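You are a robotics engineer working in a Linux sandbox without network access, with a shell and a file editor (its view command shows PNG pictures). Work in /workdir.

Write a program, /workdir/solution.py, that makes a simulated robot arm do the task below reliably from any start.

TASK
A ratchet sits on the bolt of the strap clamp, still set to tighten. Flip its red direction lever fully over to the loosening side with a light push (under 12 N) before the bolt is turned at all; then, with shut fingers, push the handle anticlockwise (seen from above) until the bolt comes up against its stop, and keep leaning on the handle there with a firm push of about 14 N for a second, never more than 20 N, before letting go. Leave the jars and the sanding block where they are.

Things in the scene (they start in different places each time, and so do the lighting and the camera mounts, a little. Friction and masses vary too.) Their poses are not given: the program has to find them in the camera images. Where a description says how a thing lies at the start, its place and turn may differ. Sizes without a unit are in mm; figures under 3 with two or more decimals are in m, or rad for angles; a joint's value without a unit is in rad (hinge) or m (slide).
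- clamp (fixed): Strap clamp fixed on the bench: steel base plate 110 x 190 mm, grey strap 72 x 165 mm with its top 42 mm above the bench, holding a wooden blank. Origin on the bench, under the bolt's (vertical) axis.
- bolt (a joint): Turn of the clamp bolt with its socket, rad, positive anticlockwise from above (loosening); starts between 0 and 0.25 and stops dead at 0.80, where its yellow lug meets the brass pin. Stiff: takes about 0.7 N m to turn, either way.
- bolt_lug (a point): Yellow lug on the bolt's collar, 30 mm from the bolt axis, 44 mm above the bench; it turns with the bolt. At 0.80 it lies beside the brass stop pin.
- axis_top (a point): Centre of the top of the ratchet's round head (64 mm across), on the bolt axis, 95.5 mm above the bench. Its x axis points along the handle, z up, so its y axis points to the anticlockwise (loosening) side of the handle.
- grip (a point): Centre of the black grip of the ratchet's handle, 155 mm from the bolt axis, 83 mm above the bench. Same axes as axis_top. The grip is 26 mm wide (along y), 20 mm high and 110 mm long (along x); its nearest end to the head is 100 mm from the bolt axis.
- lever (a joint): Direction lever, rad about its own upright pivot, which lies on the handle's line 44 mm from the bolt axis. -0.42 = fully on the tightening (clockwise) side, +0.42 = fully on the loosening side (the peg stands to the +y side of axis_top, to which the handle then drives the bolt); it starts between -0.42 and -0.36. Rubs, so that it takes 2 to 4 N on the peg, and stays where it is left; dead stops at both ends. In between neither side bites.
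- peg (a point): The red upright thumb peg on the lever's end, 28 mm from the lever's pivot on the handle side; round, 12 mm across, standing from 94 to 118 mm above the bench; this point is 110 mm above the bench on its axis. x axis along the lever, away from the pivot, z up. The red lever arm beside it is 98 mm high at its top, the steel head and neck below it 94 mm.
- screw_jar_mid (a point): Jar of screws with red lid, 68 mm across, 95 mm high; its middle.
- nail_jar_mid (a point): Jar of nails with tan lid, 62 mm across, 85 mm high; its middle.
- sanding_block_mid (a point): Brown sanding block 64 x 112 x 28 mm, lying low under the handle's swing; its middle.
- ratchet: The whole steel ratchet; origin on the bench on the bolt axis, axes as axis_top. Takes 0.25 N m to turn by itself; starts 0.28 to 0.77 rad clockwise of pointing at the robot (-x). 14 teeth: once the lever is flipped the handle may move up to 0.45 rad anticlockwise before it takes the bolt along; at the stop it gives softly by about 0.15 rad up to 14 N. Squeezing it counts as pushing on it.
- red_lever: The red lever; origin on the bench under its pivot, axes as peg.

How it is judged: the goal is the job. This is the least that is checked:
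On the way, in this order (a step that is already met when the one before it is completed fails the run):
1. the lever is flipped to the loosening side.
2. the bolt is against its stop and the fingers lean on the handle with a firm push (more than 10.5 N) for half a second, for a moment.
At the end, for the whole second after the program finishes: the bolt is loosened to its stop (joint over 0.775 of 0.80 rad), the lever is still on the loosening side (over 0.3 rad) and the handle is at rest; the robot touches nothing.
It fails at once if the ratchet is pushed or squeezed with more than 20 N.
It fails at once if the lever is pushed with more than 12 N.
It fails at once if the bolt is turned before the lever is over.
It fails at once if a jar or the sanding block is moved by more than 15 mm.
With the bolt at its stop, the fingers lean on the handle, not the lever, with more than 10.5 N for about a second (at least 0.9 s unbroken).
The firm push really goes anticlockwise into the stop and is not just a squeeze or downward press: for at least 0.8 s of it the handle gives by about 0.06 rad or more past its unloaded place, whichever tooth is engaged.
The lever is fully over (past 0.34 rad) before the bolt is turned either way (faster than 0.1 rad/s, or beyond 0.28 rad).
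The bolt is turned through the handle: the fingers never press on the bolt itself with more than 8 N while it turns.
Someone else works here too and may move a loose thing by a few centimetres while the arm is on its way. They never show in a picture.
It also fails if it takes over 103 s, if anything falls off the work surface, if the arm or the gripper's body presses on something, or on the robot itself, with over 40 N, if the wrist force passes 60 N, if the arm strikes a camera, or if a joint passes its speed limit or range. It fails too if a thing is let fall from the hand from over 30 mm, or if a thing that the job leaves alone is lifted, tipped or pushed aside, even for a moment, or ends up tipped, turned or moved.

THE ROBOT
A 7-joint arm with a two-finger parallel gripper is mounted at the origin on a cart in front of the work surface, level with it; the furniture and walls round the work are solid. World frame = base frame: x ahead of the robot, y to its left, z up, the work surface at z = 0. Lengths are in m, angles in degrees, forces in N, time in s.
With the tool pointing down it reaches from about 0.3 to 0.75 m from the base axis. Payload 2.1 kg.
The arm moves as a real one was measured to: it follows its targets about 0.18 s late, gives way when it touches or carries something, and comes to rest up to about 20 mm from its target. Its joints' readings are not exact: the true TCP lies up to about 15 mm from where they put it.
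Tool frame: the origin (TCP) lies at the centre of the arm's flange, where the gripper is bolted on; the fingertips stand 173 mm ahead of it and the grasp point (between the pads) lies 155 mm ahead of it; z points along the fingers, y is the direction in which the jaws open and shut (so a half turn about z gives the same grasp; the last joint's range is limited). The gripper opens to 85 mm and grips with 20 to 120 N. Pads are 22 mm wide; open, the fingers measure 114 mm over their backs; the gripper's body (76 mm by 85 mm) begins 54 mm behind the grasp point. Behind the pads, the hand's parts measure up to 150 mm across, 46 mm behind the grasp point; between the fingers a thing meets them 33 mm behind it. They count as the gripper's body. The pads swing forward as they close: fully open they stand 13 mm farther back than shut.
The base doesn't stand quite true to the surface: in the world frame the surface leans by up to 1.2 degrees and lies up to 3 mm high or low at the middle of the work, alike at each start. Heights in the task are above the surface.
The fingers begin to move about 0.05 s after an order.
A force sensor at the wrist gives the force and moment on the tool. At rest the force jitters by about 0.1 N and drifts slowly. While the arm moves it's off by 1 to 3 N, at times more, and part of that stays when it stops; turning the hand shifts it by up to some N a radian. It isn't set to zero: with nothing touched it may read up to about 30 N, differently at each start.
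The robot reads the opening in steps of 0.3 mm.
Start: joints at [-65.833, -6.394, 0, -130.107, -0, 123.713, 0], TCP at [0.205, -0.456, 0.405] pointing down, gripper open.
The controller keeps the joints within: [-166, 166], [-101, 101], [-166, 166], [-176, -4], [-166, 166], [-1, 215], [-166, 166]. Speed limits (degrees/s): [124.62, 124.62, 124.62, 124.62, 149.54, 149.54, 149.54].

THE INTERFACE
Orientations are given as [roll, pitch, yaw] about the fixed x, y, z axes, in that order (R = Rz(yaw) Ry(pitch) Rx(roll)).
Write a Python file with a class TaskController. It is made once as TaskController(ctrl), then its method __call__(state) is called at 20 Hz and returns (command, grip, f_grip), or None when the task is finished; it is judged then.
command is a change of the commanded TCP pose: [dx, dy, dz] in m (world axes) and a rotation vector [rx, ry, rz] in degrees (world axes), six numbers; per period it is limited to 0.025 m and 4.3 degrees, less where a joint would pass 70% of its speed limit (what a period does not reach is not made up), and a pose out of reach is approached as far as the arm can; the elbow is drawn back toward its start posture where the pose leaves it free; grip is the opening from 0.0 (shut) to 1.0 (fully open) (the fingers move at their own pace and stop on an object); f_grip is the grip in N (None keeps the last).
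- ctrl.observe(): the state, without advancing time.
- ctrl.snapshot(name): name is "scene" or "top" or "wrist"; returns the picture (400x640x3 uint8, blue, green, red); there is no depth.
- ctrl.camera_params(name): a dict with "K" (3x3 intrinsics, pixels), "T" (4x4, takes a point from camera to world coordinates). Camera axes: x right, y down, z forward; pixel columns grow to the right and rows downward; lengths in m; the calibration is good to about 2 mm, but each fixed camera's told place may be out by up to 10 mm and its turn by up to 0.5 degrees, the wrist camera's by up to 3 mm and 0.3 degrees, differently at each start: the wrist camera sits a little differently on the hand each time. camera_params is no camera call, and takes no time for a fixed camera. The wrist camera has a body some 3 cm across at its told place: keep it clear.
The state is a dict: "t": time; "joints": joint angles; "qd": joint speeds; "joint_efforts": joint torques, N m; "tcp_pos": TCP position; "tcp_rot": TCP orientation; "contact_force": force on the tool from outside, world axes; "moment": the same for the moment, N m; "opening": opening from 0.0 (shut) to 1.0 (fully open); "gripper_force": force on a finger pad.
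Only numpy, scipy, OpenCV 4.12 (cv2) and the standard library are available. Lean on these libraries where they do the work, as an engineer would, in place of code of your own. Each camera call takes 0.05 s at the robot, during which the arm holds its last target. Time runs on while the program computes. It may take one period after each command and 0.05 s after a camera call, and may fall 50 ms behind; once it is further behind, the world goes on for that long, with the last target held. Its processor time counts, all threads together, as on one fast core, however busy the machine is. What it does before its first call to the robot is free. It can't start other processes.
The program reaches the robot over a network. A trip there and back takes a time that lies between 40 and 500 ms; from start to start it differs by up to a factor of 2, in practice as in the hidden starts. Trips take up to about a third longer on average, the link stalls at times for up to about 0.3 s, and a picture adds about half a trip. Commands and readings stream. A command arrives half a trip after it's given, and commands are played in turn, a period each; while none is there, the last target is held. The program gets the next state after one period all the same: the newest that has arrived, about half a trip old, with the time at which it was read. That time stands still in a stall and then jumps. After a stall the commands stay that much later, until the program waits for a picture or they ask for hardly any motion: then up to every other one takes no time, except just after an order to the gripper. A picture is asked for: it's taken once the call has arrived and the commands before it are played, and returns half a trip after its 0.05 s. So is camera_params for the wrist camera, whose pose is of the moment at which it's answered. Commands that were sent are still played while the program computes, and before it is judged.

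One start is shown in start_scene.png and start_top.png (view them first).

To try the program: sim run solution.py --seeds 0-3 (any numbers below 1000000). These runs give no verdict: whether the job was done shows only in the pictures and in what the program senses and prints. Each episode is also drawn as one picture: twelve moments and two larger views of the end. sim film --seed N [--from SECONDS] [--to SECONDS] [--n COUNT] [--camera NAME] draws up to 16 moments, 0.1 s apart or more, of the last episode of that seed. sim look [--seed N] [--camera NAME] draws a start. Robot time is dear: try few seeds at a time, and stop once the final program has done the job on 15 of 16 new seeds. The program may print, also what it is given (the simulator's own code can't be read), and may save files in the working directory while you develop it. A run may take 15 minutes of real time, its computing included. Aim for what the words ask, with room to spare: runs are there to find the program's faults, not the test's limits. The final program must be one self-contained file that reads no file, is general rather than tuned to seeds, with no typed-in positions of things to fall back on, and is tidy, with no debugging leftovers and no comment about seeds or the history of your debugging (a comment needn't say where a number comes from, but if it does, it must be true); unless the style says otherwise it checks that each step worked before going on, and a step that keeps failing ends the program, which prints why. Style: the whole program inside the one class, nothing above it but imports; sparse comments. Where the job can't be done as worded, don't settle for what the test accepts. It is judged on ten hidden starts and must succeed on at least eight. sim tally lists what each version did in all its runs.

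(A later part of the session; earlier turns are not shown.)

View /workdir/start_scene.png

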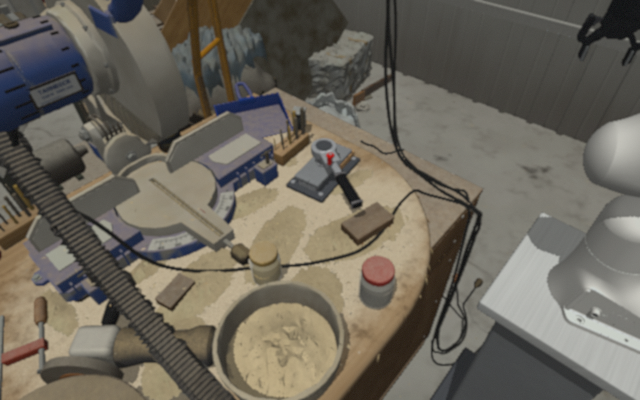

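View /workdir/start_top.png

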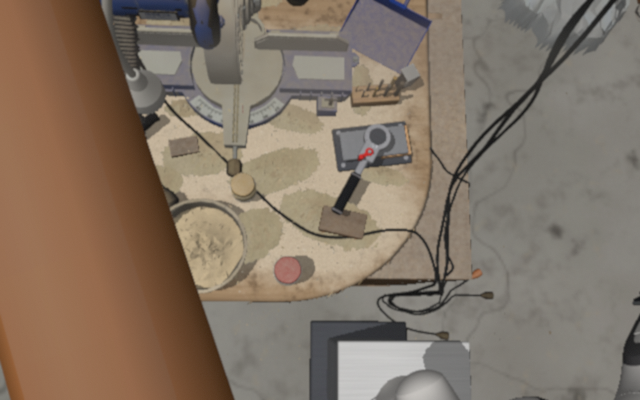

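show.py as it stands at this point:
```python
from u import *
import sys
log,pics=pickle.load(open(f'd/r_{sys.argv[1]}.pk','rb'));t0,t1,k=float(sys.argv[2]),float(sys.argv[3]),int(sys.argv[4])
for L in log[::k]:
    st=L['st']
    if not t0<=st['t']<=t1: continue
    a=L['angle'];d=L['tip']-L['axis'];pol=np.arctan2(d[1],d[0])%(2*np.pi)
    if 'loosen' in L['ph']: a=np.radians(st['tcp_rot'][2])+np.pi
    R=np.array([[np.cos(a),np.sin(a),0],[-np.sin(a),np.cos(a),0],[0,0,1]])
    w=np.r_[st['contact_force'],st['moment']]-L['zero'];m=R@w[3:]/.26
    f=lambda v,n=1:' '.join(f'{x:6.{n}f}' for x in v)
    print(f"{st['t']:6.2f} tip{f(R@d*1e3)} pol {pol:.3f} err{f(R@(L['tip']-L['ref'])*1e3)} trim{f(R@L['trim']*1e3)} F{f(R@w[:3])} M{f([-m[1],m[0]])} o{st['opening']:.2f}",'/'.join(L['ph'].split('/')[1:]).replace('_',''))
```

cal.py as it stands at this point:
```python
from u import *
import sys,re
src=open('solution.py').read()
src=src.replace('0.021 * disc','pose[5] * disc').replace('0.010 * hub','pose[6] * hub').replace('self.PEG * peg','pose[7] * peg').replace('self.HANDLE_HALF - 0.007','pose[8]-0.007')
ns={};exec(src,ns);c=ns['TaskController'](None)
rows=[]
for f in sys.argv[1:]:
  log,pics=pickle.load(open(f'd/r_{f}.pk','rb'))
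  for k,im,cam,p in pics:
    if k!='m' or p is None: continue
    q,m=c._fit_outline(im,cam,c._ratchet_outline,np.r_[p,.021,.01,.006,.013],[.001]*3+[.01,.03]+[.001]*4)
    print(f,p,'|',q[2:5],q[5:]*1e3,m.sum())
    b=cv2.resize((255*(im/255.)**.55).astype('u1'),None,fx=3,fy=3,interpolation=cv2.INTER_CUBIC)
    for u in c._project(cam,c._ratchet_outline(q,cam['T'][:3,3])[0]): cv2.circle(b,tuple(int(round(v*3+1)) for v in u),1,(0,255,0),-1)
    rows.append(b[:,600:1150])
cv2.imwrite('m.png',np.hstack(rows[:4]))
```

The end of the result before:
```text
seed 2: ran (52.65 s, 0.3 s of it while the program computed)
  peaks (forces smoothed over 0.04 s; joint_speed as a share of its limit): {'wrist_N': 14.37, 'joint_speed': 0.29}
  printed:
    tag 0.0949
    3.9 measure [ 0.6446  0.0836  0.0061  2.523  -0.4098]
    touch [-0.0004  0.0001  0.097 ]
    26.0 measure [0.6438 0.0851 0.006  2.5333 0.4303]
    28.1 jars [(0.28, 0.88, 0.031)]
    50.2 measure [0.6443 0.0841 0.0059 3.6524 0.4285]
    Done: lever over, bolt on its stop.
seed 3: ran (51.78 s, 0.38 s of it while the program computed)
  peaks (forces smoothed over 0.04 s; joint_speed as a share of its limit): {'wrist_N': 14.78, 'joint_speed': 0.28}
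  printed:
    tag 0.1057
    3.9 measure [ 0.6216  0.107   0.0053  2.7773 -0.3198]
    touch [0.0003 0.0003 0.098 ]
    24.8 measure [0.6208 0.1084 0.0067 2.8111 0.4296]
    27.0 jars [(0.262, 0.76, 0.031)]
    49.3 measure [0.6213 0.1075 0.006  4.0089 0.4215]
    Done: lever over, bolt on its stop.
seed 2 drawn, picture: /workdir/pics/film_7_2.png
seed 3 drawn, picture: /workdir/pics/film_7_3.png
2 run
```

```bash
cd /workdir; python3 show.py 0.0949 11 26 5 | cut -c1-175; python3 show.py 0.0949 28 50 7| cut -c1-175
```

```bash
cd /workdir; python3 show.py 0.1057 16 24 5 | cut -c1-175; python3 cal.py 0.0949 0.1057
```

View /workdir/m.png

```text
 11.01 tip   0.4    0.1   97.0 pol 2.846 err   0.4    0.1    6.0 trim  -3.9   -7.3    2.8 F   0.4    0.6    2.0 M   0.7    0.6 o-0.00 pushpeg
 11.26 tip   0.4    0.1   97.0 pol 2.852 err   0.4    0.1    7.3 trim  -3.9   -7.3    2.8 F   0.4    0.5    2.4 M   0.8    0.7 o-0.00 pushpeg
 11.51 tip   0.4    0.1   97.0 pol 2.845 err   0.4    0.1    1.9 trim  -3.9   -7.3    2.8 F   0.7    0.8    3.1 M   0.9    0.9 o-0.00 pushpeg/move
 11.76 tip   0.4    0.1   97.0 pol 2.830 err   0.4    0.1  -16.3 trim  -3.9   -7.3    2.8 F   0.7    0.8    3.4 M   1.0    1.0 o-0.00 pushpeg/move
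 12.01 tip  -0.8   -0.9   98.4 pol 0.237 err  -0.8   -0.9  -37.3 trim  -3.9   -7.3    2.8 F   0.0    0.2    0.0 M   0.1    0.1 o0.00 pushpeg/move
 12.26 tip  -6.2   -5.7  111.2 pol 0.131 err  -6.2   -5.7  -42.6 trim  -3.9   -7.3    2.8 F  -1.0   -0.1   -0.6 M   0.1    0.0 o0.00 pushpeg/move
 12.50 tip  -7.0   -6.4  134.3 pol 0.118 err  -7.4   -6.4  -24.9 trim  -3.9   -7.3    2.8 F  -1.2    0.5   -0.1 M   0.1    0.1 o0.00 pushpeg/pushpeg/descend/move
 12.76 tip  -6.8   -6.3  152.2 pol 0.127 err -16.4   -6.9   -0.1 trim  -3.9   -7.3    2.8 F  -0.4   -0.2    0.7 M   0.1    0.1 o0.00 pushpeg/pushpeg/descend/move
 13.01 tip  -5.9   -6.9  154.7 pol 0.250 err -32.3   -8.6   15.0 trim  -3.9   -7.3    2.8 F  -0.3   -0.3   -0.1 M   0.0    0.1 o0.42 pushpeg/pushpeg/descend/move
 13.26 tip   4.4   -7.5  147.1 pol 1.484 err -38.7  -10.3   19.9 trim  -3.9   -7.3    2.8 F   0.6   -1.8    0.4 M  -0.0    0.1 o0.85 pushpeg/pushpeg/descend/move
 13.51 tip  20.9   -7.6  131.4 pol 2.172 err -31.6  -11.0   11.2 trim  -3.9   -7.3    2.8 F  -0.3   -0.8    0.0 M  -0.1   -0.0 o1.00 pushpeg/pushpeg/descend/move
 13.76 tip  37.0   -6.6  119.7 pol 2.346 err -15.8  -10.0   -0.3 trim  -3.9   -7.3    2.8 F  -0.2    0.2   -0.7 M   0.1   -0.0 o1.00 pushpeg/pushpeg/descend/wait
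 14.01 tip  44.3   -4.8  115.6 pol 2.414 err  -8.5   -8.2   -4.4 trim  -2.9   -5.6    4.2 F   0.1    0.2   -0.3 M   0.1    0.0 o1.00 pushpeg/pushpeg/descend/settle
 14.26 tip  44.4   -4.0  116.5 pol 2.433 err  -8.4   -7.4   -3.5 trim  -0.3   -3.2    5.6 F  -0.3   -0.5   -0.1 M  -0.0   -0.0 o1.00 pushpeg/pushpeg/descend/settle
 14.51 tip  45.5   -2.2  117.9 pol 2.475 err  -7.3   -5.5   -2.1 trim   2.3   -1.1    6.4 F  -0.3   -0.2   -0.3 M  -0.1   -0.0 o1.00 pushpeg/pushpeg/descend/settle
 14.76 tip  48.0    0.3  119.4 pol 2.530 err  -4.8   -3.0   -0.6 trim   4.2    0.2    6.8 F  -0.1   -0.3   -0.1 M  -0.1   -0.0 o1.00 pushpeg/pushpeg/descend/settle
 15.01 tip  50.4    2.5  120.2 pol 2.572 err  -2.4   -0.9    5.2 trim   5.3    0.8    6.8 F   0.1    0.3    0.1 M   0.0    0.0 o1.00 pushpeg/pushpeg/descend
 15.26 tip  52.4    3.7  120.3 pol 2.593 err  -0.4    0.3   18.0 trim   5.6    0.8    6.7 F   0.4    0.2    0.1 M  -0.0    0.0 o1.00 pushpeg/pushpeg/descend
 15.51 tip  54.5    5.2  115.1 pol 2.619 err   1.7    1.9   20.1 trim   5.4    0.5    6.8 F   0.6    0.1    0.4 M  -0.0    0.0 o1.00 pushpeg/pushpeg/descend
 15.76 tip  57.0    7.6  106.2 pol 2.655 err   4.2    4.2   11.2 trim   4.3   -0.7    6.8 F   0.5   -0.4    0.5 M   0.0    0.1 o1.00 pushpeg/pushpeg/descend
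 16.01 tip  57.2    7.8  100.5 pol 2.658 err   4.4    4.4    5.5 trim   2.9   -2.1    6.2 F  -0.2    0.4    0.2 M   0.0    0.0 o1.00 pushpeg/pushpeg/descend
 16.26 tip  57.1    7.7  100.4 pol 2.657 err   4.3    4.3    5.4 trim   1.5   -3.5    4.5 F  -0.0    0.2    0.1 M   0.0    0.1 o1.00 pushpeg/pushpeg/descend
 16.50 tip  56.9    7.5  100.2 pol 2.655 err   4.1    4.2    5.2 trim   0.2   -4.9    2.7 F  -0.4    0.2    0.2 M   0.1    0.1 o1.00 pushpeg/pushpeg/descend
 16.76 tip  56.7    7.4   98.1 pol 2.652 err   3.9    4.0    3.1 trim  -1.1   -6.2    1.4 F   0.0    0.8    0.2 M   0.1   -0.0 o1.00 pushpeg/pushpeg/descend
 17.01 tip  56.4    7.1   95.9 pol 2.648 err   3.6    3.7    0.9 trim  -2.4   -7.5    0.7 F  -0.3    0.1   -0.2 M  -0.0    0.0 o1.00 pushpeg/pushpeg/descend
 17.26 tip  55.7    6.4   95.2 pol 2.637 err   2.9    3.0    0.2 trim  -3.4   -8.6    0.6 F   0.1    0.2    0.0 M   0.0    0.0 o1.00 pushpeg/pushpeg/descend
 17.51 tip  54.6    5.2   94.7 pol 2.617 err   1.8    1.8   -0.3 trim  -3.9   -9.1    0.6 F  -0.2    0.2   -0.4 M   0.1    0.0 o1.00 pushpeg/pushpeg/descend
 17.76 tip  53.2    3.8   94.2 pol 2.594 err  -3.2   -1.4   -0.8 trim  -4.0   -9.1    0.7 F  -0.1    0.1   -0.1 M   0.0    0.0 o1.00 pushpeg/pushpeg
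 18.01 tip  52.4    2.7   94.0 pol 2.575 err  -3.3   -5.4   -1.0 trim  -4.0   -9.1    1.0 F   0.1    0.6    0.1 M   0.0    0.3 o1.00 pushpeg/pushpeg
 18.25 tip  53.4    1.9   94.0 pol 2.558 err  -1.8   -9.3   -1.0 trim  -4.4   -9.1    1.3 F   0.1   -0.4    0.5 M   0.0   -0.0 o1.00 pushpeg/pushpeg
 18.51 tip  51.5    3.6   94.0 pol 2.593 err  -4.8  -10.5   -1.0 trim  -4.3   -9.1    1.6 F   0.1   -0.5   -0.4 M  -0.0    0.0 o1.00 pushpeg/pushpeg
 18.76 tip  49.9    5.2   94.0 pol 2.626 err  -7.5  -12.0   -1.0 trim  -3.3   -9.1    2.0 F   0.3   -0.2    0.1 M  -0.0    0.0 o1.00 pushpeg/pushpeg
 18.97 tip  49.6    5.9   93.8 pol 2.641 err  -8.3  -14.3   -1.2 trim  -1.8   -9.1    2.3 F   0.2   -0.5    0.1 M   0.0   -0.0 o1.00 pushpeg/pushpeg
 19.25 tip  51.1    8.0   91.6 pol 2.679 err  -8.3  -15.1   -3.4 trim  -0.2   -9.1    3.1 F  -0.0    0.1    0.3 M  -0.0   -0.1 o1.00 pushpeg/pushpeg
 19.51 tip  51.9    9.3   90.4 pol 2.701 err  -8.4  -16.8   -4.6 trim   1.5   -9.1    4.5 F  -0.3   -0.2   -0.1 M  -0.0   -0.0 o1.00 pushpeg/pushpeg
 19.76 tip  54.1   11.9   90.7 pol 2.740 err  -8.0  -17.2   -4.3 trim   3.1   -9.1    6.0 F  -0.3    0.0    0.3 M   0.0   -0.0 o1.00 pushpeg/pushpeg
 20.01 tip  57.0   14.9   92.3 pol 2.778 err  -7.2  -17.3   -2.7 trim   4.5   -9.1    7.1 F  -0.2    0.4   -0.0 M  -0.0   -0.1 o1.00 pushpeg/pushpeg
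 20.26 tip  60.0   17.9   93.9 pol 2.813 err  -6.3  -17.2   -1.1 trim   5.5   -9.1    7.6 F  -0.2   -0.2    0.1 M  -0.0   -0.0 o1.00 pushpeg/pushpeg
 20.51 tip  63.3   21.2   95.1 pol 2.847 err  -5.4  -16.9    0.1 trim   6.3   -9.1    7.7 F   0.3    0.0   -0.1 M  -0.0   -0.0 o1.00 pushpeg/pushpeg
 20.76 tip  66.4   24.5   95.9 pol 2.876 err  -4.5  -16.7    0.9 trim   6.8   -9.1    7.5 F   0.0   -0.4    0.3 M  -0.0   -0.1 o1.00 pushpeg/pushpeg
 21.01 tip  67.8   25.7   96.0 pol 2.886 err  -4.0  -18.4    1.0 trim   7.1   -9.1    7.2 F  -1.1   -1.6    0.0 M  -1.0   -1.1 o1.00 pushpeg/pushpeg
 21.24 tip  69.5   27.4   96.2 pol 2.899 err  -3.5  -19.7    1.2 trim   7.2   -9.1    6.8 F  -0.9   -1.7   -0.3 M  -1.4   -1.5 o1.00 pushpeg/pushpeg
 21.51 tip  71.4   29.6   96.3 pol 2.916 err  -3.1  -20.5    1.3 trim   7.1   -9.1    6.4 F  -1.7   -1.8   -0.3 M  -1.5   -1.5 o1.00 pushpeg/pushpeg
 21.75 tip  72.5   32.1   96.3 pol 2.940 err  -2.5  -21.0    1.3 trim   7.2   -9.1    6.0 F  -1.6   -1.4   -0.0 M  -1.5   -1.6 o1.00 pushpeg/pushpeg
 22.01 tip  73.7   34.8   96.2 pol 2.964 err  -1.3  -21.4    1.2 trim   7.4   -9.1    5.6 F  -2.3   -1.7    0.1 M  -1.7   -1.8 o1.00 pushpeg/pushpeg
 22.26 tip  74.6   37.3   96.1 pol 2.986 err  -0.4  -21.8    1.1 trim   7.7   -9.1    5.2 F  -1.9   -1.7    0.2 M  -1.6   -1.9 o1.00 pushpeg/pushpeg
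 22.51 tip  75.0   39.6   96.1 pol 3.009 err  -0.0  -22.1    1.1 trim   7.7   -9.1    4.9 F  -1.9   -2.0    0.2 M  -1.8   -2.1 o1.00 pushpeg/pushpeg
 22.76 tip  75.2   41.9   96.0 pol 3.032 err   0.2  -21.7    1.0 trim   7.7   -9.1    4.5 F  -1.9   -1.9    0.5 M  -1.9   -2.3 o1.00 pushpeg/pushpeg
 22.99 tip  75.2   43.2   95.8 pol 3.045 err   0.2  -21.9    0.8 trim   7.6   -9.1    4.2 F  -1.9   -3.0   -0.0 M  -1.9   -3.0 o1.00 pushpeg/pushpeg
 23.26 tip  75.1   44.4   95.8 pol 3.057 err   0.1  -22.1    0.8 trim   7.6   -9.1    4.0 F  -1.9   -3.3    0.1 M  -1.8   -3.3 o1.00 pushpeg/pushpeg
 23.51 tip  75.1   45.4   95.7 pol 3.067 err   0.1  -22.3    0.7 trim   7.5   -9.1    3.8 F  -1.9   -3.4    0.6 M  -1.9   -3.5 o1.00 pushpeg/pushpeg
 23.76 tip  75.0   46.2   95.6 pol 3.076 err   0.0  -22.7    0.6 trim   7.5   -9.1    3.6 F  -1.7   -3.8    0.5 M  -1.9   -3.7 o1.00 pushpeg/pushpeg
 24.01 tip  74.9   47.0   95.6 pol 3.084 err  -0.1  -13.6    0.6 trim   7.5   -9.1    3.6 F  -2.0   -3.9    0.4 M  -1.9   -3.9 o1.00 pushpeg/pushpeg/move
 24.24 tip  74.8   47.8   95.5 pol 3.091 err  -0.2    1.7    0.5 trim   7.5   -9.1    3.6 F  -2.0   -4.2    0.7 M  -1.9   -4.0 o1.00 pushpeg/pushpeg/move
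 24.51 tip  74.9   47.8   95.5 pol 3.091 err  -0.1    7.4   -1.5 trim   7.5   -9.1    3.6 F  -2.7   -3.0    0.4 M  -2.4   -2.9 o1.00 pushpeg/pushpeg/move
 24.75 tip  78.0   44.7   95.5 pol 3.044 err   3.4    5.0  -20.5 trim   7.5   -9.1    3.6 F   0.1    0.3   -0.2 M   0.0    0.1 o1.00 inspect/move
 25.00 tip  82.4   38.6   96.5 pol 2.961 err  17.4   15.9  -43.5 trim   7.5   -9.1    3.6 F   0.6   -0.7   -0.2 M   0.2    0.0 o1.00 inspect/move
 25.25 tip  79.1   34.9  106.4 pol 2.938 err  23.7   29.2  -57.6 trim   7.5   -9.1    3.6 F  -0.3    0.1   -0.7 M   0.1    0.1 o1.00 inspect/move
 25.51 tip  72.3   25.1  126.8 pol 2.857 err  17.3   20.1  -38.2 trim   7.5   -9.1    3.6 F   0.3    0.9    0.3 M   0.1    0.2 o1.00 inspect/wait
 25.75 tip  63.6    7.6  158.3 pol 2.641 err   8.6    2.6   -6.7 trim   7.5   -9.1    3.6 F  -1.2   -0.4    1.7 M  -0.0   -0.1 o1.00 inspect/wait
 28.69 tip 131.9   -7.6  320.1 pol 2.809 err  -3.0   -6.9    7.0 trim   4.0  -11.1    3.6 F   0.0   -0.3    0.2 M   0.2    0.0 o1.00 stroke/besidehandle/descend/move
 29.04 tip 133.5   -7.7  318.1 pol 2.809 err  -0.8    9.8   42.7 trim   4.0  -11.1    3.6 F  -0.3    0.2    0.7 M   0.1    0.1 o0.58 stroke/besidehandle/descend/move
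 29.39 tip 137.3  -12.1  292.0 pol 2.744 err   2.4   25.0   72.0 trim   4.4  -11.0    3.6 F  -1.2    0.4    1.1 M   0.1    0.2 o0.00 stroke/besidehandle/descend/move
 29.73 tip 141.2  -21.9  238.1 pol 2.574 err   0.6   25.4   73.5 trim   5.5  -10.4    3.6 F   0.6   -0.8    0.6 M   0.1    0.0 o0.00 stroke/besidehandle/descend/move
 30.08 tip 149.9  -29.9  180.6 pol 2.413 err   1.0   16.7   53.7 trim   6.7   -9.7    3.6 F  -0.8    1.1   -1.0 M  -0.0   -0.0 o0.00 stroke/besidehandle/descend/move
 30.44 tip 160.7  -33.5  134.3 pol 2.311 err   7.2    1.9   14.3 trim   7.6   -9.1    3.6 F  -0.5    0.4   -0.7 M  -0.0   -0.0 o0.00 stroke/besidehandle/descend/wait
 30.78 tip 165.3  -33.2  119.7 pol 2.290 err  10.9   -2.2   -0.3 trim   5.0   -8.3    3.5 F   0.0    0.2    0.3 M  -0.1    0.0 o0.00 stroke/besidehandle/descend/settle
 31.14 tip 163.8  -32.0  119.8 pol 2.292 err   9.3   -1.5   -0.2 trim   0.4   -7.4    3.6 F   0.1    0.0   -0.0 M  -0.1   -0.0 o0.00 stroke/besidehandle/descend/settle
 31.49 tip 159.5  -29.2  120.7 pol 2.296 err   4.7    0.1    0.9 trim  -2.6   -7.2    3.5 F   0.2   -0.0   -0.1 M   0.0   -0.0 o0.00 stroke/besidehandle/descend
 31.84 tip 156.3  -27.8  121.6 pol 2.296 err   1.4    0.8   11.1 trim  -3.8   -7.4    2.9 F   0.3   -0.1   -0.2 M   0.0    0.0 o0.00 stroke/besidehandle/descend
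 32.18 tip 155.2  -27.3  116.6 pol 2.297 err   0.2    1.0   23.4 trim  -4.1   -7.9    2.6 F   0.6   -0.6    0.0 M   0.0   -0.0 o0.00 stroke/besidehandle/descend
 32.48 tip 154.3  -28.6  102.9 pol 2.287 err  -0.6   -0.4   26.4 trim  -4.0   -8.0    2.7 F   0.3   -0.0    0.2 M  -0.0    0.0 o0.00 stroke/besidehandle/descend
 32.88 tip 153.8  -30.0   84.0 pol 2.278 err  -1.2   -1.7   15.0 trim  -3.5   -7.4    2.5 F   0.7    0.2   -0.4 M  -0.0    0.0 o0.00 stroke/besidehandle/descend
 33.23 tip 153.5  -30.7   72.6 pol 2.273 err  -1.4   -2.4    3.6 trim  -2.9   -6.3    2.4 F   0.0    0.2   -0.3 M   0.1   -0.0 o0.00 stroke/besidehandle/descend
 33.59 tip 153.5  -30.6   70.2 pol 2.274 err  -1.0   -2.3    1.2 trim  -2.6   -6.0    2.4 F   0.1    0.1   -0.2 M   0.0   -0.0 o0.00 stroke
 33.94 tip 153.3  -30.5   70.1 pol 2.274 err  -1.4  -12.7    1.1 trim  -2.1   -6.0    2.0 F  -0.4    0.2   -0.1 M   0.1   -0.1 o0.00 stroke
 34.29 tip 150.9  -25.7   68.0 pol 2.296 err  -4.2  -19.4   -1.0 trim  -0.7   -6.1    2.2 F  -0.6   -0.3    0.7 M  -0.0   -0.1 o0.00 stroke
 34.64 tip 152.4  -17.9   63.0 pol 2.344 err  -2.8  -21.1   -6.0 trim   1.5   -6.0    4.3 F  -0.0    0.1   -0.2 M  -0.0   -0.0 o0.00 stroke
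 34.99 tip 153.4  -18.0   63.9 pol 2.369 err  -1.3  -27.9   -5.1 trim   1.9   -6.0    5.1 F  -0.3   -2.0   -1.1 M  -0.9   -1.8 o-0.00 stroke
 35.34 tip 154.6  -15.1   65.5 pol 2.427 err   0.3  -29.5   -3.5 trim   1.5   -6.1    4.9 F  -0.9   -1.7   -1.6 M  -0.6   -1.9 o-0.00 stroke
 35.69 tip 154.6  -10.1   65.6 pol 2.498 err   0.8  -28.9   -3.4 trim   1.5   -6.1    4.8 F  -0.4   -1.8   -1.8 M  -0.2   -1.9 o-0.00 stroke
 36.04 tip 154.4   -9.6   65.4 pol 2.569 err   0.6  -28.4   -3.6 trim   1.9   -6.1    4.6 F   0.6   -2.0   -1.1 M   0.1   -1.8 o-0.00 stroke
 36.39 tip 154.3   -9.5   65.2 pol 2.639 err   0.4  -28.0   -3.8 trim   2.7   -6.1    4.6 F  -0.2   -2.3   -1.7 M   0.1   -1.8 o-0.00 stroke
 36.74 tip 154.2   -9.8   65.0 pol 2.709 err   0.2  -27.6   -4.0 trim   3.3   -6.2    4.7 F   0.3   -1.9   -1.1 M  -0.3   -1.8 o-0.00 stroke
 37.09 tip 154.1  -10.1   65.0 pol 2.778 err   0.1  -27.5   -4.0 trim   3.5   -6.4    4.6 F  -1.3   -2.3   -1.2 M  -0.4   -1.8 o-0.00 stroke
 37.43 tip 154.2  -13.4   65.1 pol 2.828 err   0.1  -30.3   -3.9 trim   3.5   -6.5    4.1 F   0.3   -4.2   -1.8 M  -0.3   -4.1 o-0.00 stroke
 37.59 tip 154.1  -16.2   65.1 pol 2.843 err  -0.1  -32.3   -3.9 trim   3.6   -6.6    3.4 F  -0.8   -5.1   -1.8 M  -0.2   -5.2 o-0.00 stroke
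 38.14 tip 153.9  -17.0   64.9 pol 2.906 err  -0.5  -30.7   -4.1 trim   3.4   -6.9    3.1 F  -0.6   -7.0   -2.2 M  -0.4   -6.4 o-0.00 stroke
 38.49 tip 153.8  -19.0   64.8 pol 2.943 err  -0.7  -33.1   -4.2 trim   3.4   -7.0    2.8 F  -0.1   -6.8   -2.1 M  -0.2   -6.5 o-0.00 stroke
 38.84 tip 153.8  -16.8   64.6 pol 2.995 err  -0.5  -33.2   -4.4 trim   3.6   -7.1    2.7 F  -0.2   -7.0   -1.8 M  -0.3   -6.4 o-0.00 stroke
 39.19 tip 153.7  -16.7   64.5 pol 3.045 err  -0.5  -33.6   -4.5 trim   3.5   -7.3    2.7 F  -0.3   -7.3   -1.1 M  -0.3   -6.4 o-0.00 stroke
 39.54 tip 153.6  -16.6   64.4 pol 3.096 err  -0.5  -33.9   -4.6 trim   3.4   -7.4    3.4 F  -0.4   -7.6   -1.2 M  -0.3   -6.4 o-0.00 stroke
 39.89 tip 153.6  -16.7   64.3 pol 3.147 err  -0.6  -34.3   -4.7 trim   3.4   -7.6    4.1 F  -0.4   -7.1   -1.3 M  -0.3   -6.4 o-0.00 stroke
 40.24 tip 153.5  -16.6   64.2 pol 3.198 err  -0.6  -34.6   -4.8 trim   3.5   -7.7    4.7 F  -0.3   -7.4   -1.2 M  -0.2   -6.4 o-0.00 stroke
 40.59 tip 153.4  -16.3   64.1 pol 3.251 err  -0.6  -34.6   -4.9 trim   3.7   -7.8    4.9 F  -0.6   -7.2   -2.0 M  -0.1   -6.4 o-0.00 stroke
 40.94 tip 153.5  -16.6   64.1 pol 3.302 err  -0.6  -34.9   -4.9 trim   2.9   -8.0    4.0 F  -2.8   -7.4   -4.4 M  -2.4   -6.4 o-0.00 stroke
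 41.29 tip 153.6  -18.1   64.2 pol 3.347 err  -0.6  -36.0   -4.8 trim  -0.6   -8.3    1.3 F  -3.4   -7.1   -4.1 M  -3.4   -6.4 o-0.00 stroke
 41.64 tip 153.7  -18.6   64.4 pol 3.391 err  -0.4  -36.9   -4.6 trim  -4.9   -8.5   -2.2 F  -4.2   -7.3   -4.4 M  -3.7   -6.4 o-0.00 stroke
 41.99 tip 153.6  -18.8   64.3 pol 3.433 err  -0.5  -38.4   -4.7 trim  -8.0   -8.4   -4.2 F  -1.4   -7.8   -0.5 M  -1.0   -6.3 o-0.00 stroke
 42.34 tip 153.5  -16.2   64.1 pol 3.487 err  -0.3  -38.3   -4.9 trim  -6.6   -7.9   -0.9 F   1.8   -7.4    2.5 M   2.1   -6.2 o-0.00 stroke
 42.69 tip 153.4  -16.0   64.1 pol 3.538 err  -0.3  -38.3   -4.9 trim  -3.4   -7.4    3.7 F   1.7   -8.7    0.9 M   1.6   -7.8 o-0.00 stroke
 43.04 tip 153.4  -21.5   64.2 pol 3.561 err  -0.9  -40.5   -4.8 trim  -2.6   -7.2    5.1 F  -1.0  -10.7   -1.8 M  -0.7   -9.4 o-0.00 stroke
 43.39 tip 153.4  -23.6   64.3 pol 3.581 err  -1.1  -41.9   -4.7 trim  -3.8   -7.1    4.1 F  -2.1  -12.0   -2.7 M  -1.5  -10.7 o-0.00 stroke
 43.74 tip 153.4  -24.5   64.3 pol 3.597 err  -1.2  -42.6   -4.7 trim  -4.9   -7.0    3.3 F  -1.3  -13.3   -1.5 M  -0.8  -11.7 o-0.00 stroke
 44.09 tip 153.4  -25.1   64.3 pol 3.609 err  -1.3  -42.3   -4.7 trim  -5.1   -6.9    4.0 F  -0.8  -13.7   -0.5 M  -0.1  -12.5 o-0.00 stroke
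 44.43 tip 153.4  -25.8   64.3 pol 3.614 err  -1.3  -43.1   -4.7 trim  -4.6   -6.9    5.3 F  -0.4  -14.7   -0.7 M   0.0  -12.8 o-0.00 stroke
 44.79 tip 153.4  -26.7   64.4 pol 3.620 err  -1.5  -43.6   -4.6 trim  -4.3   -6.8    6.1 F  -1.0  -15.0   -1.3 M  -0.4  -13.1 o-0.00 stroke
 45.14 tip 153.4  -27.0   64.4 pol 3.624 err  -1.5  -44.1   -4.6 trim  -4.4   -6.8    6.1 F  -1.0  -15.1   -1.8 M  -0.7  -13.3 o-0.00 stroke
 45.49 tip 153.4  -27.1   64.4 pol 3.627 err  -1.5  -44.4   -4.6 trim  -4.7   -6.8    5.8 F  -1.0  -15.4   -2.0 M  -0.7  -13.5 o-0.00 stroke
 45.84 tip 153.4  -27.2   64.4 pol 3.630 err  -1.5  -39.1   -4.6 trim  -4.8   -6.8    5.6 F  -0.9  -15.7   -1.5 M  -0.5  -13.7 o-0.00 stroke/letgo
 46.18 tip 153.4  -27.3   64.4 pol 3.632 err  -1.6  -26.5   -4.6 trim  -4.6   -6.8    5.9 F  -0.2  -14.8   -1.2 M   0.1  -13.1 o-0.00 stroke/letgo
 46.54 tip 153.3  -27.9   64.4 pol 3.629 err  -1.7  -14.8   -4.6 trim  -2.3   -6.7    6.7 F   2.3  -12.5    0.5 M   2.7  -10.6 o-0.00 stroke/letgo
 46.89 tip 152.9  -32.7   64.3 pol 3.604 err  -1.4   -6.4   -4.7 trim   2.4   -6.8   11.3 F   1.2   -9.7    1.2 M   1.6   -8.5 o-0.00 stroke/letgo
 47.24 tip 152.1  -40.0   64.5 pol 3.565 err  -0.3   -0.4   -4.5 trim   2.0   -6.8   10.9 F  -2.9   -7.0   -4.5 M  -3.0   -5.4 o-0.00 stroke/letgo
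 47.59 tip 153.7  -40.6   67.7 pol 3.528 err   1.9    5.6   -1.3 trim  -0.5   -6.5    7.4 F  -0.7   -4.0   -2.1 M  -1.2   -2.8 o-0.00 stroke/letgo
 47.92 tip 154.4  -40.1   69.5 pol 3.490 err   2.1    4.6   -3.2 trim  -1.2   -6.5    5.8 F   0.2   -1.9   -0.2 M   0.8   -0.2 o-0.00 stroke/letgo/move
 48.28 tip 152.4  -40.8   69.2 pol 3.440 err  -1.7   -2.5  -42.8 trim  -1.0   -6.5    5.8 F   0.4   -1.0    0.0 M   0.5    0.1 o0.00 stroke/letgo/move
 48.64 tip 149.7  -37.3   85.6 pol 3.432 err   2.7   -6.2  -38.0 trim  -0.8   -6.6    5.8 F  -0.3   -2.4   -1.2 M   0.5    0.1 o0.00 move
 48.99 tip 151.5  -37.9  120.8 pol 3.431 err  43.2  -22.0  -20.2 trim  -0.8   -6.6    5.8 F   0.3   -1.9    0.8 M   0.6    0.1 o0.26 move
 49.34 tip 136.1  -32.8  135.8 pol 3.440 err  69.0  -33.0  -23.7 trim  -0.8   -6.6    5.8 F  -0.0   -1.4   -0.5 M   0.9    0.0 o0.86 move
 49.69 tip  93.2  -16.7  157.1 pol 3.499 err  38.2  -21.7   -7.9 trim  -0.8   -6.6    5.8 F  -1.6   -1.7   -0.3 M   0.6    0.1 o1.00 wait
```

```text
 16.04 tip  59.1    8.7   97.1 pol 2.923 err   4.7    3.0    2.1 trim  -3.0   -5.3    0.7 F   0.1    0.4   -0.2 M   0.0    0.0 o1.00 pushpeg/pushpeg/descend
 16.27 tip  58.4    8.3   95.4 pol 2.918 err   4.0    2.6    0.4 trim  -4.4   -6.2    0.4 F  -0.1   -0.0    0.1 M   0.0    0.1 o1.00 pushpeg/pushpeg/descend
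 16.54 tip  56.7    7.1   94.6 pol 2.903 err   2.3    1.4   -0.4 trim  -5.3   -6.8    0.4 F   0.1    0.1   -0.0 M  -0.0    0.0 o1.00 pushpeg/pushpeg/descend
 16.79 tip  55.1    6.1   94.2 pol 2.887 err  -3.0   -0.8   -0.8 trim  -5.3   -6.8    0.5 F  -0.0   -0.2   -0.1 M  -0.0    0.0 o1.00 pushpeg/pushpeg
 17.04 tip  54.3    5.5   94.1 pol 2.879 err  -3.4   -4.4   -0.9 trim  -5.3   -6.8    0.8 F  -0.1   -0.3    0.3 M  -0.1   -0.0 o1.00 pushpeg/pushpeg
 17.27 tip  54.6    5.0   94.1 pol 2.869 err  -2.8   -7.9   -0.9 trim  -5.5   -6.8    1.1 F  -0.4   -0.2   -0.3 M   0.0   -0.0 o1.00 pushpeg/pushpeg
 17.53 tip  53.3    7.0   94.1 pol 2.908 err  -5.4   -8.9   -0.9 trim  -5.2   -6.8    1.4 F  -0.1    0.0   -0.3 M  -0.0    0.0 o1.00 pushpeg/pushpeg
 17.78 tip  52.1    8.9   94.1 pol 2.946 err  -7.9  -10.0   -0.9 trim  -4.0   -6.8    1.7 F  -0.3   -0.5   -0.1 M   0.0    0.0 o1.00 pushpeg/pushpeg
 18.03 tip  51.8   10.1   93.8 pol 2.969 err  -9.0  -11.8   -1.2 trim  -2.2   -6.8    2.0 F  -0.4   -0.0    0.3 M  -0.0    0.0 o1.00 pushpeg/pushpeg
 18.28 tip  53.5   12.2   91.7 pol 3.001 err  -8.9  -12.7   -3.3 trim  -0.4   -6.8    2.8 F  -0.6   -0.4    0.2 M  -0.0   -0.0 o1.00 pushpeg/pushpeg
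 18.54 tip  55.3   14.4   90.0 pol 3.032 err  -8.6  -13.5   -5.0 trim   1.3   -6.8    4.2 F  -0.5   -0.5   -0.0 M  -0.1   -0.0 o1.00 pushpeg/pushpeg
 18.79 tip  58.4   17.1   91.0 pol 3.061 err  -7.3  -13.8   -4.0 trim   2.8   -6.8    5.7 F  -0.3   -0.6   -0.1 M  -0.1   -0.0 o1.00 pushpeg/pushpeg
 19.02 tip  61.6   19.7   92.8 pol 3.088 err  -6.0  -14.2   -2.2 trim   3.9   -6.8    6.7 F  -0.6   -0.1    0.1 M  -0.0   -0.1 o1.00 pushpeg/pushpeg
 19.29 tip  65.3   22.8   94.4 pol 3.114 err  -4.5  -14.1   -0.6 trim   4.4   -6.8    7.1 F  -0.6   -0.1   -0.1 M  -0.0   -0.0 o1.00 pushpeg/pushpeg
 19.53 tip  68.4   25.6   95.2 pol 3.136 err  -3.4  -14.3    0.2 trim   4.6   -6.8    7.1 F  -0.7   -0.2   -0.0 M  -0.0   -0.0 o1.00 pushpeg/pushpeg
 19.78 tip  69.9   26.9   95.5 pol 3.145 err  -2.8  -16.0    0.5 trim   4.4   -6.8    6.9 F  -1.6   -1.0   -0.3 M  -0.8   -1.1 o1.00 pushpeg/pushpeg
 20.03 tip  71.3   28.7   95.7 pol 3.160 err  -2.6  -17.2    0.7 trim   4.2   -6.8    6.7 F  -1.1   -1.9   -0.6 M  -1.1   -1.6 o1.00 pushpeg/pushpeg
 20.29 tip  72.1   30.3   95.6 pol 3.176 err  -2.9  -18.6    0.6 trim   4.0   -6.8    6.5 F  -0.9   -2.1   -0.8 M  -0.8   -1.9 o1.00 pushpeg/pushpeg
 20.53 tip  73.2   32.8   95.5 pol 3.199 err  -1.8  -19.1    0.5 trim   4.0   -6.8    6.4 F  -1.3   -2.2   -0.4 M  -0.9   -1.9 o1.00 pushpeg/pushpeg
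 20.79 tip  74.1   35.7   95.4 pol 3.226 err  -0.9  -19.2    0.4 trim   4.3   -6.8    6.2 F  -1.2   -2.0   -0.8 M  -0.7   -2.0 o1.00 pushpeg/pushpeg
 21.04 tip  74.7   38.3   95.4 pol 3.251 err  -0.3  -19.4    0.4 trim   4.4   -6.8    6.1 F  -0.6   -2.6   -0.6 M  -0.6   -2.1 o1.00 pushpeg/pushpeg
 21.28 tip  75.1   40.9   95.3 pol 3.275 err   0.1  -19.2    0.3 trim   4.4   -6.8    6.0 F  -0.7   -2.5   -0.2 M  -0.6   -2.2 o1.00 pushpeg/pushpeg
 21.54 tip  75.2   43.6   95.2 pol 3.302 err   0.2  -18.1    0.2 trim   4.4   -6.8    5.9 F  -0.6   -2.5   -0.5 M  -0.7   -2.2 o1.00 pushpeg/pushpeg
 21.78 tip  75.1   44.7   95.2 pol 3.314 err   0.1  -18.2    0.2 trim   4.3   -6.8    5.8 F  -1.0   -3.4   -0.5 M  -0.7   -3.0 o1.00 pushpeg/pushpeg
 22.04 tip  75.0   45.5   95.1 pol 3.322 err  -0.0  -18.7    0.1 trim   4.3   -6.8    5.8 F  -1.2   -3.7   -0.7 M  -0.7   -3.1 o1.00 pushpeg/pushpeg
 22.27 tip  74.9   46.4   95.1 pol 3.332 err  -0.1  -19.0    0.1 trim   4.4   -6.8    5.7 F  -1.0   -3.6   -0.5 M  -0.7   -3.3 o1.00 pushpeg/pushpeg
 22.54 tip  74.7   47.3   95.1 pol 3.342 err  -0.3  -19.3    0.1 trim   4.4   -6.8    5.7 F  -1.1   -3.9   -0.3 M  -0.8   -3.5 o1.00 pushpeg/pushpeg
 22.79 tip  74.5   48.2   95.0 pol 3.352 err  -0.5  -17.3    0.0 trim   4.5   -6.8    5.7 F  -1.3   -4.3   -0.6 M  -0.9   -3.6 o1.00 pushpeg/pushpeg/move
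 23.04 tip  74.3   49.1   95.0 pol 3.361 err  -0.7   -2.5   -0.0 trim   4.5   -6.8    5.7 F  -1.6   -4.4   -0.9 M  -1.0   -3.8 o1.00 pushpeg/pushpeg/move
 23.28 tip  74.4   49.1   95.0 pol 3.360 err  -0.6    7.1   -0.0 trim   4.5   -6.8    5.7 F  -2.2   -2.9   -0.8 M  -1.6   -2.3 o1.00 pushpeg/pushpeg/move
 23.54 tip  76.6   45.3   95.0 pol 3.312 err   1.6    3.3  -20.0 trim   4.5   -6.8    5.7 F  -0.7   -0.2   -0.3 M   0.1    0.0 o1.00 pushpeg/pushpeg/move
 23.79 tip  78.8   39.1   96.5 pol 3.237 err  10.4    9.3  -35.0 trim   4.5   -6.8    5.7 F  -0.1   -0.8   -1.0 M   0.1   -0.0 o1.00 inspect/move
0.0949 [ 0.6446  0.0836  0.0061  2.523  -0.4098] | [ 0.0061  2.523  -0.4099] [21. 10.  6. 13.] 99
0.0949 [0.6438 0.0851 0.006  2.5333 0.4303] | [0.006  2.5333 0.4303] [21. 10.  6. 13.] 87
0.0949 [0.6443 0.0841 0.0059 3.6524 0.4285] | [0.0059 3.6524 0.4286] [21. 10.  6. 13.] 83
0.1057 [ 0.6216  0.107   0.0053  2.7773 -0.3198] | [ 0.0066  2.806  -0.3907] [21. 10.  6. 13.] 88
0.1057 [0.6208 0.1084 0.0067 2.8111 0.4296] | [0.0067 2.8111 0.4297] [21. 10.  6. 13.] 83
0.1057 [0.6213 0.1075 0.006  4.0089 0.4215] | [0.006  4.0089 0.4215] [21. 10.  6. 13.] 83
```

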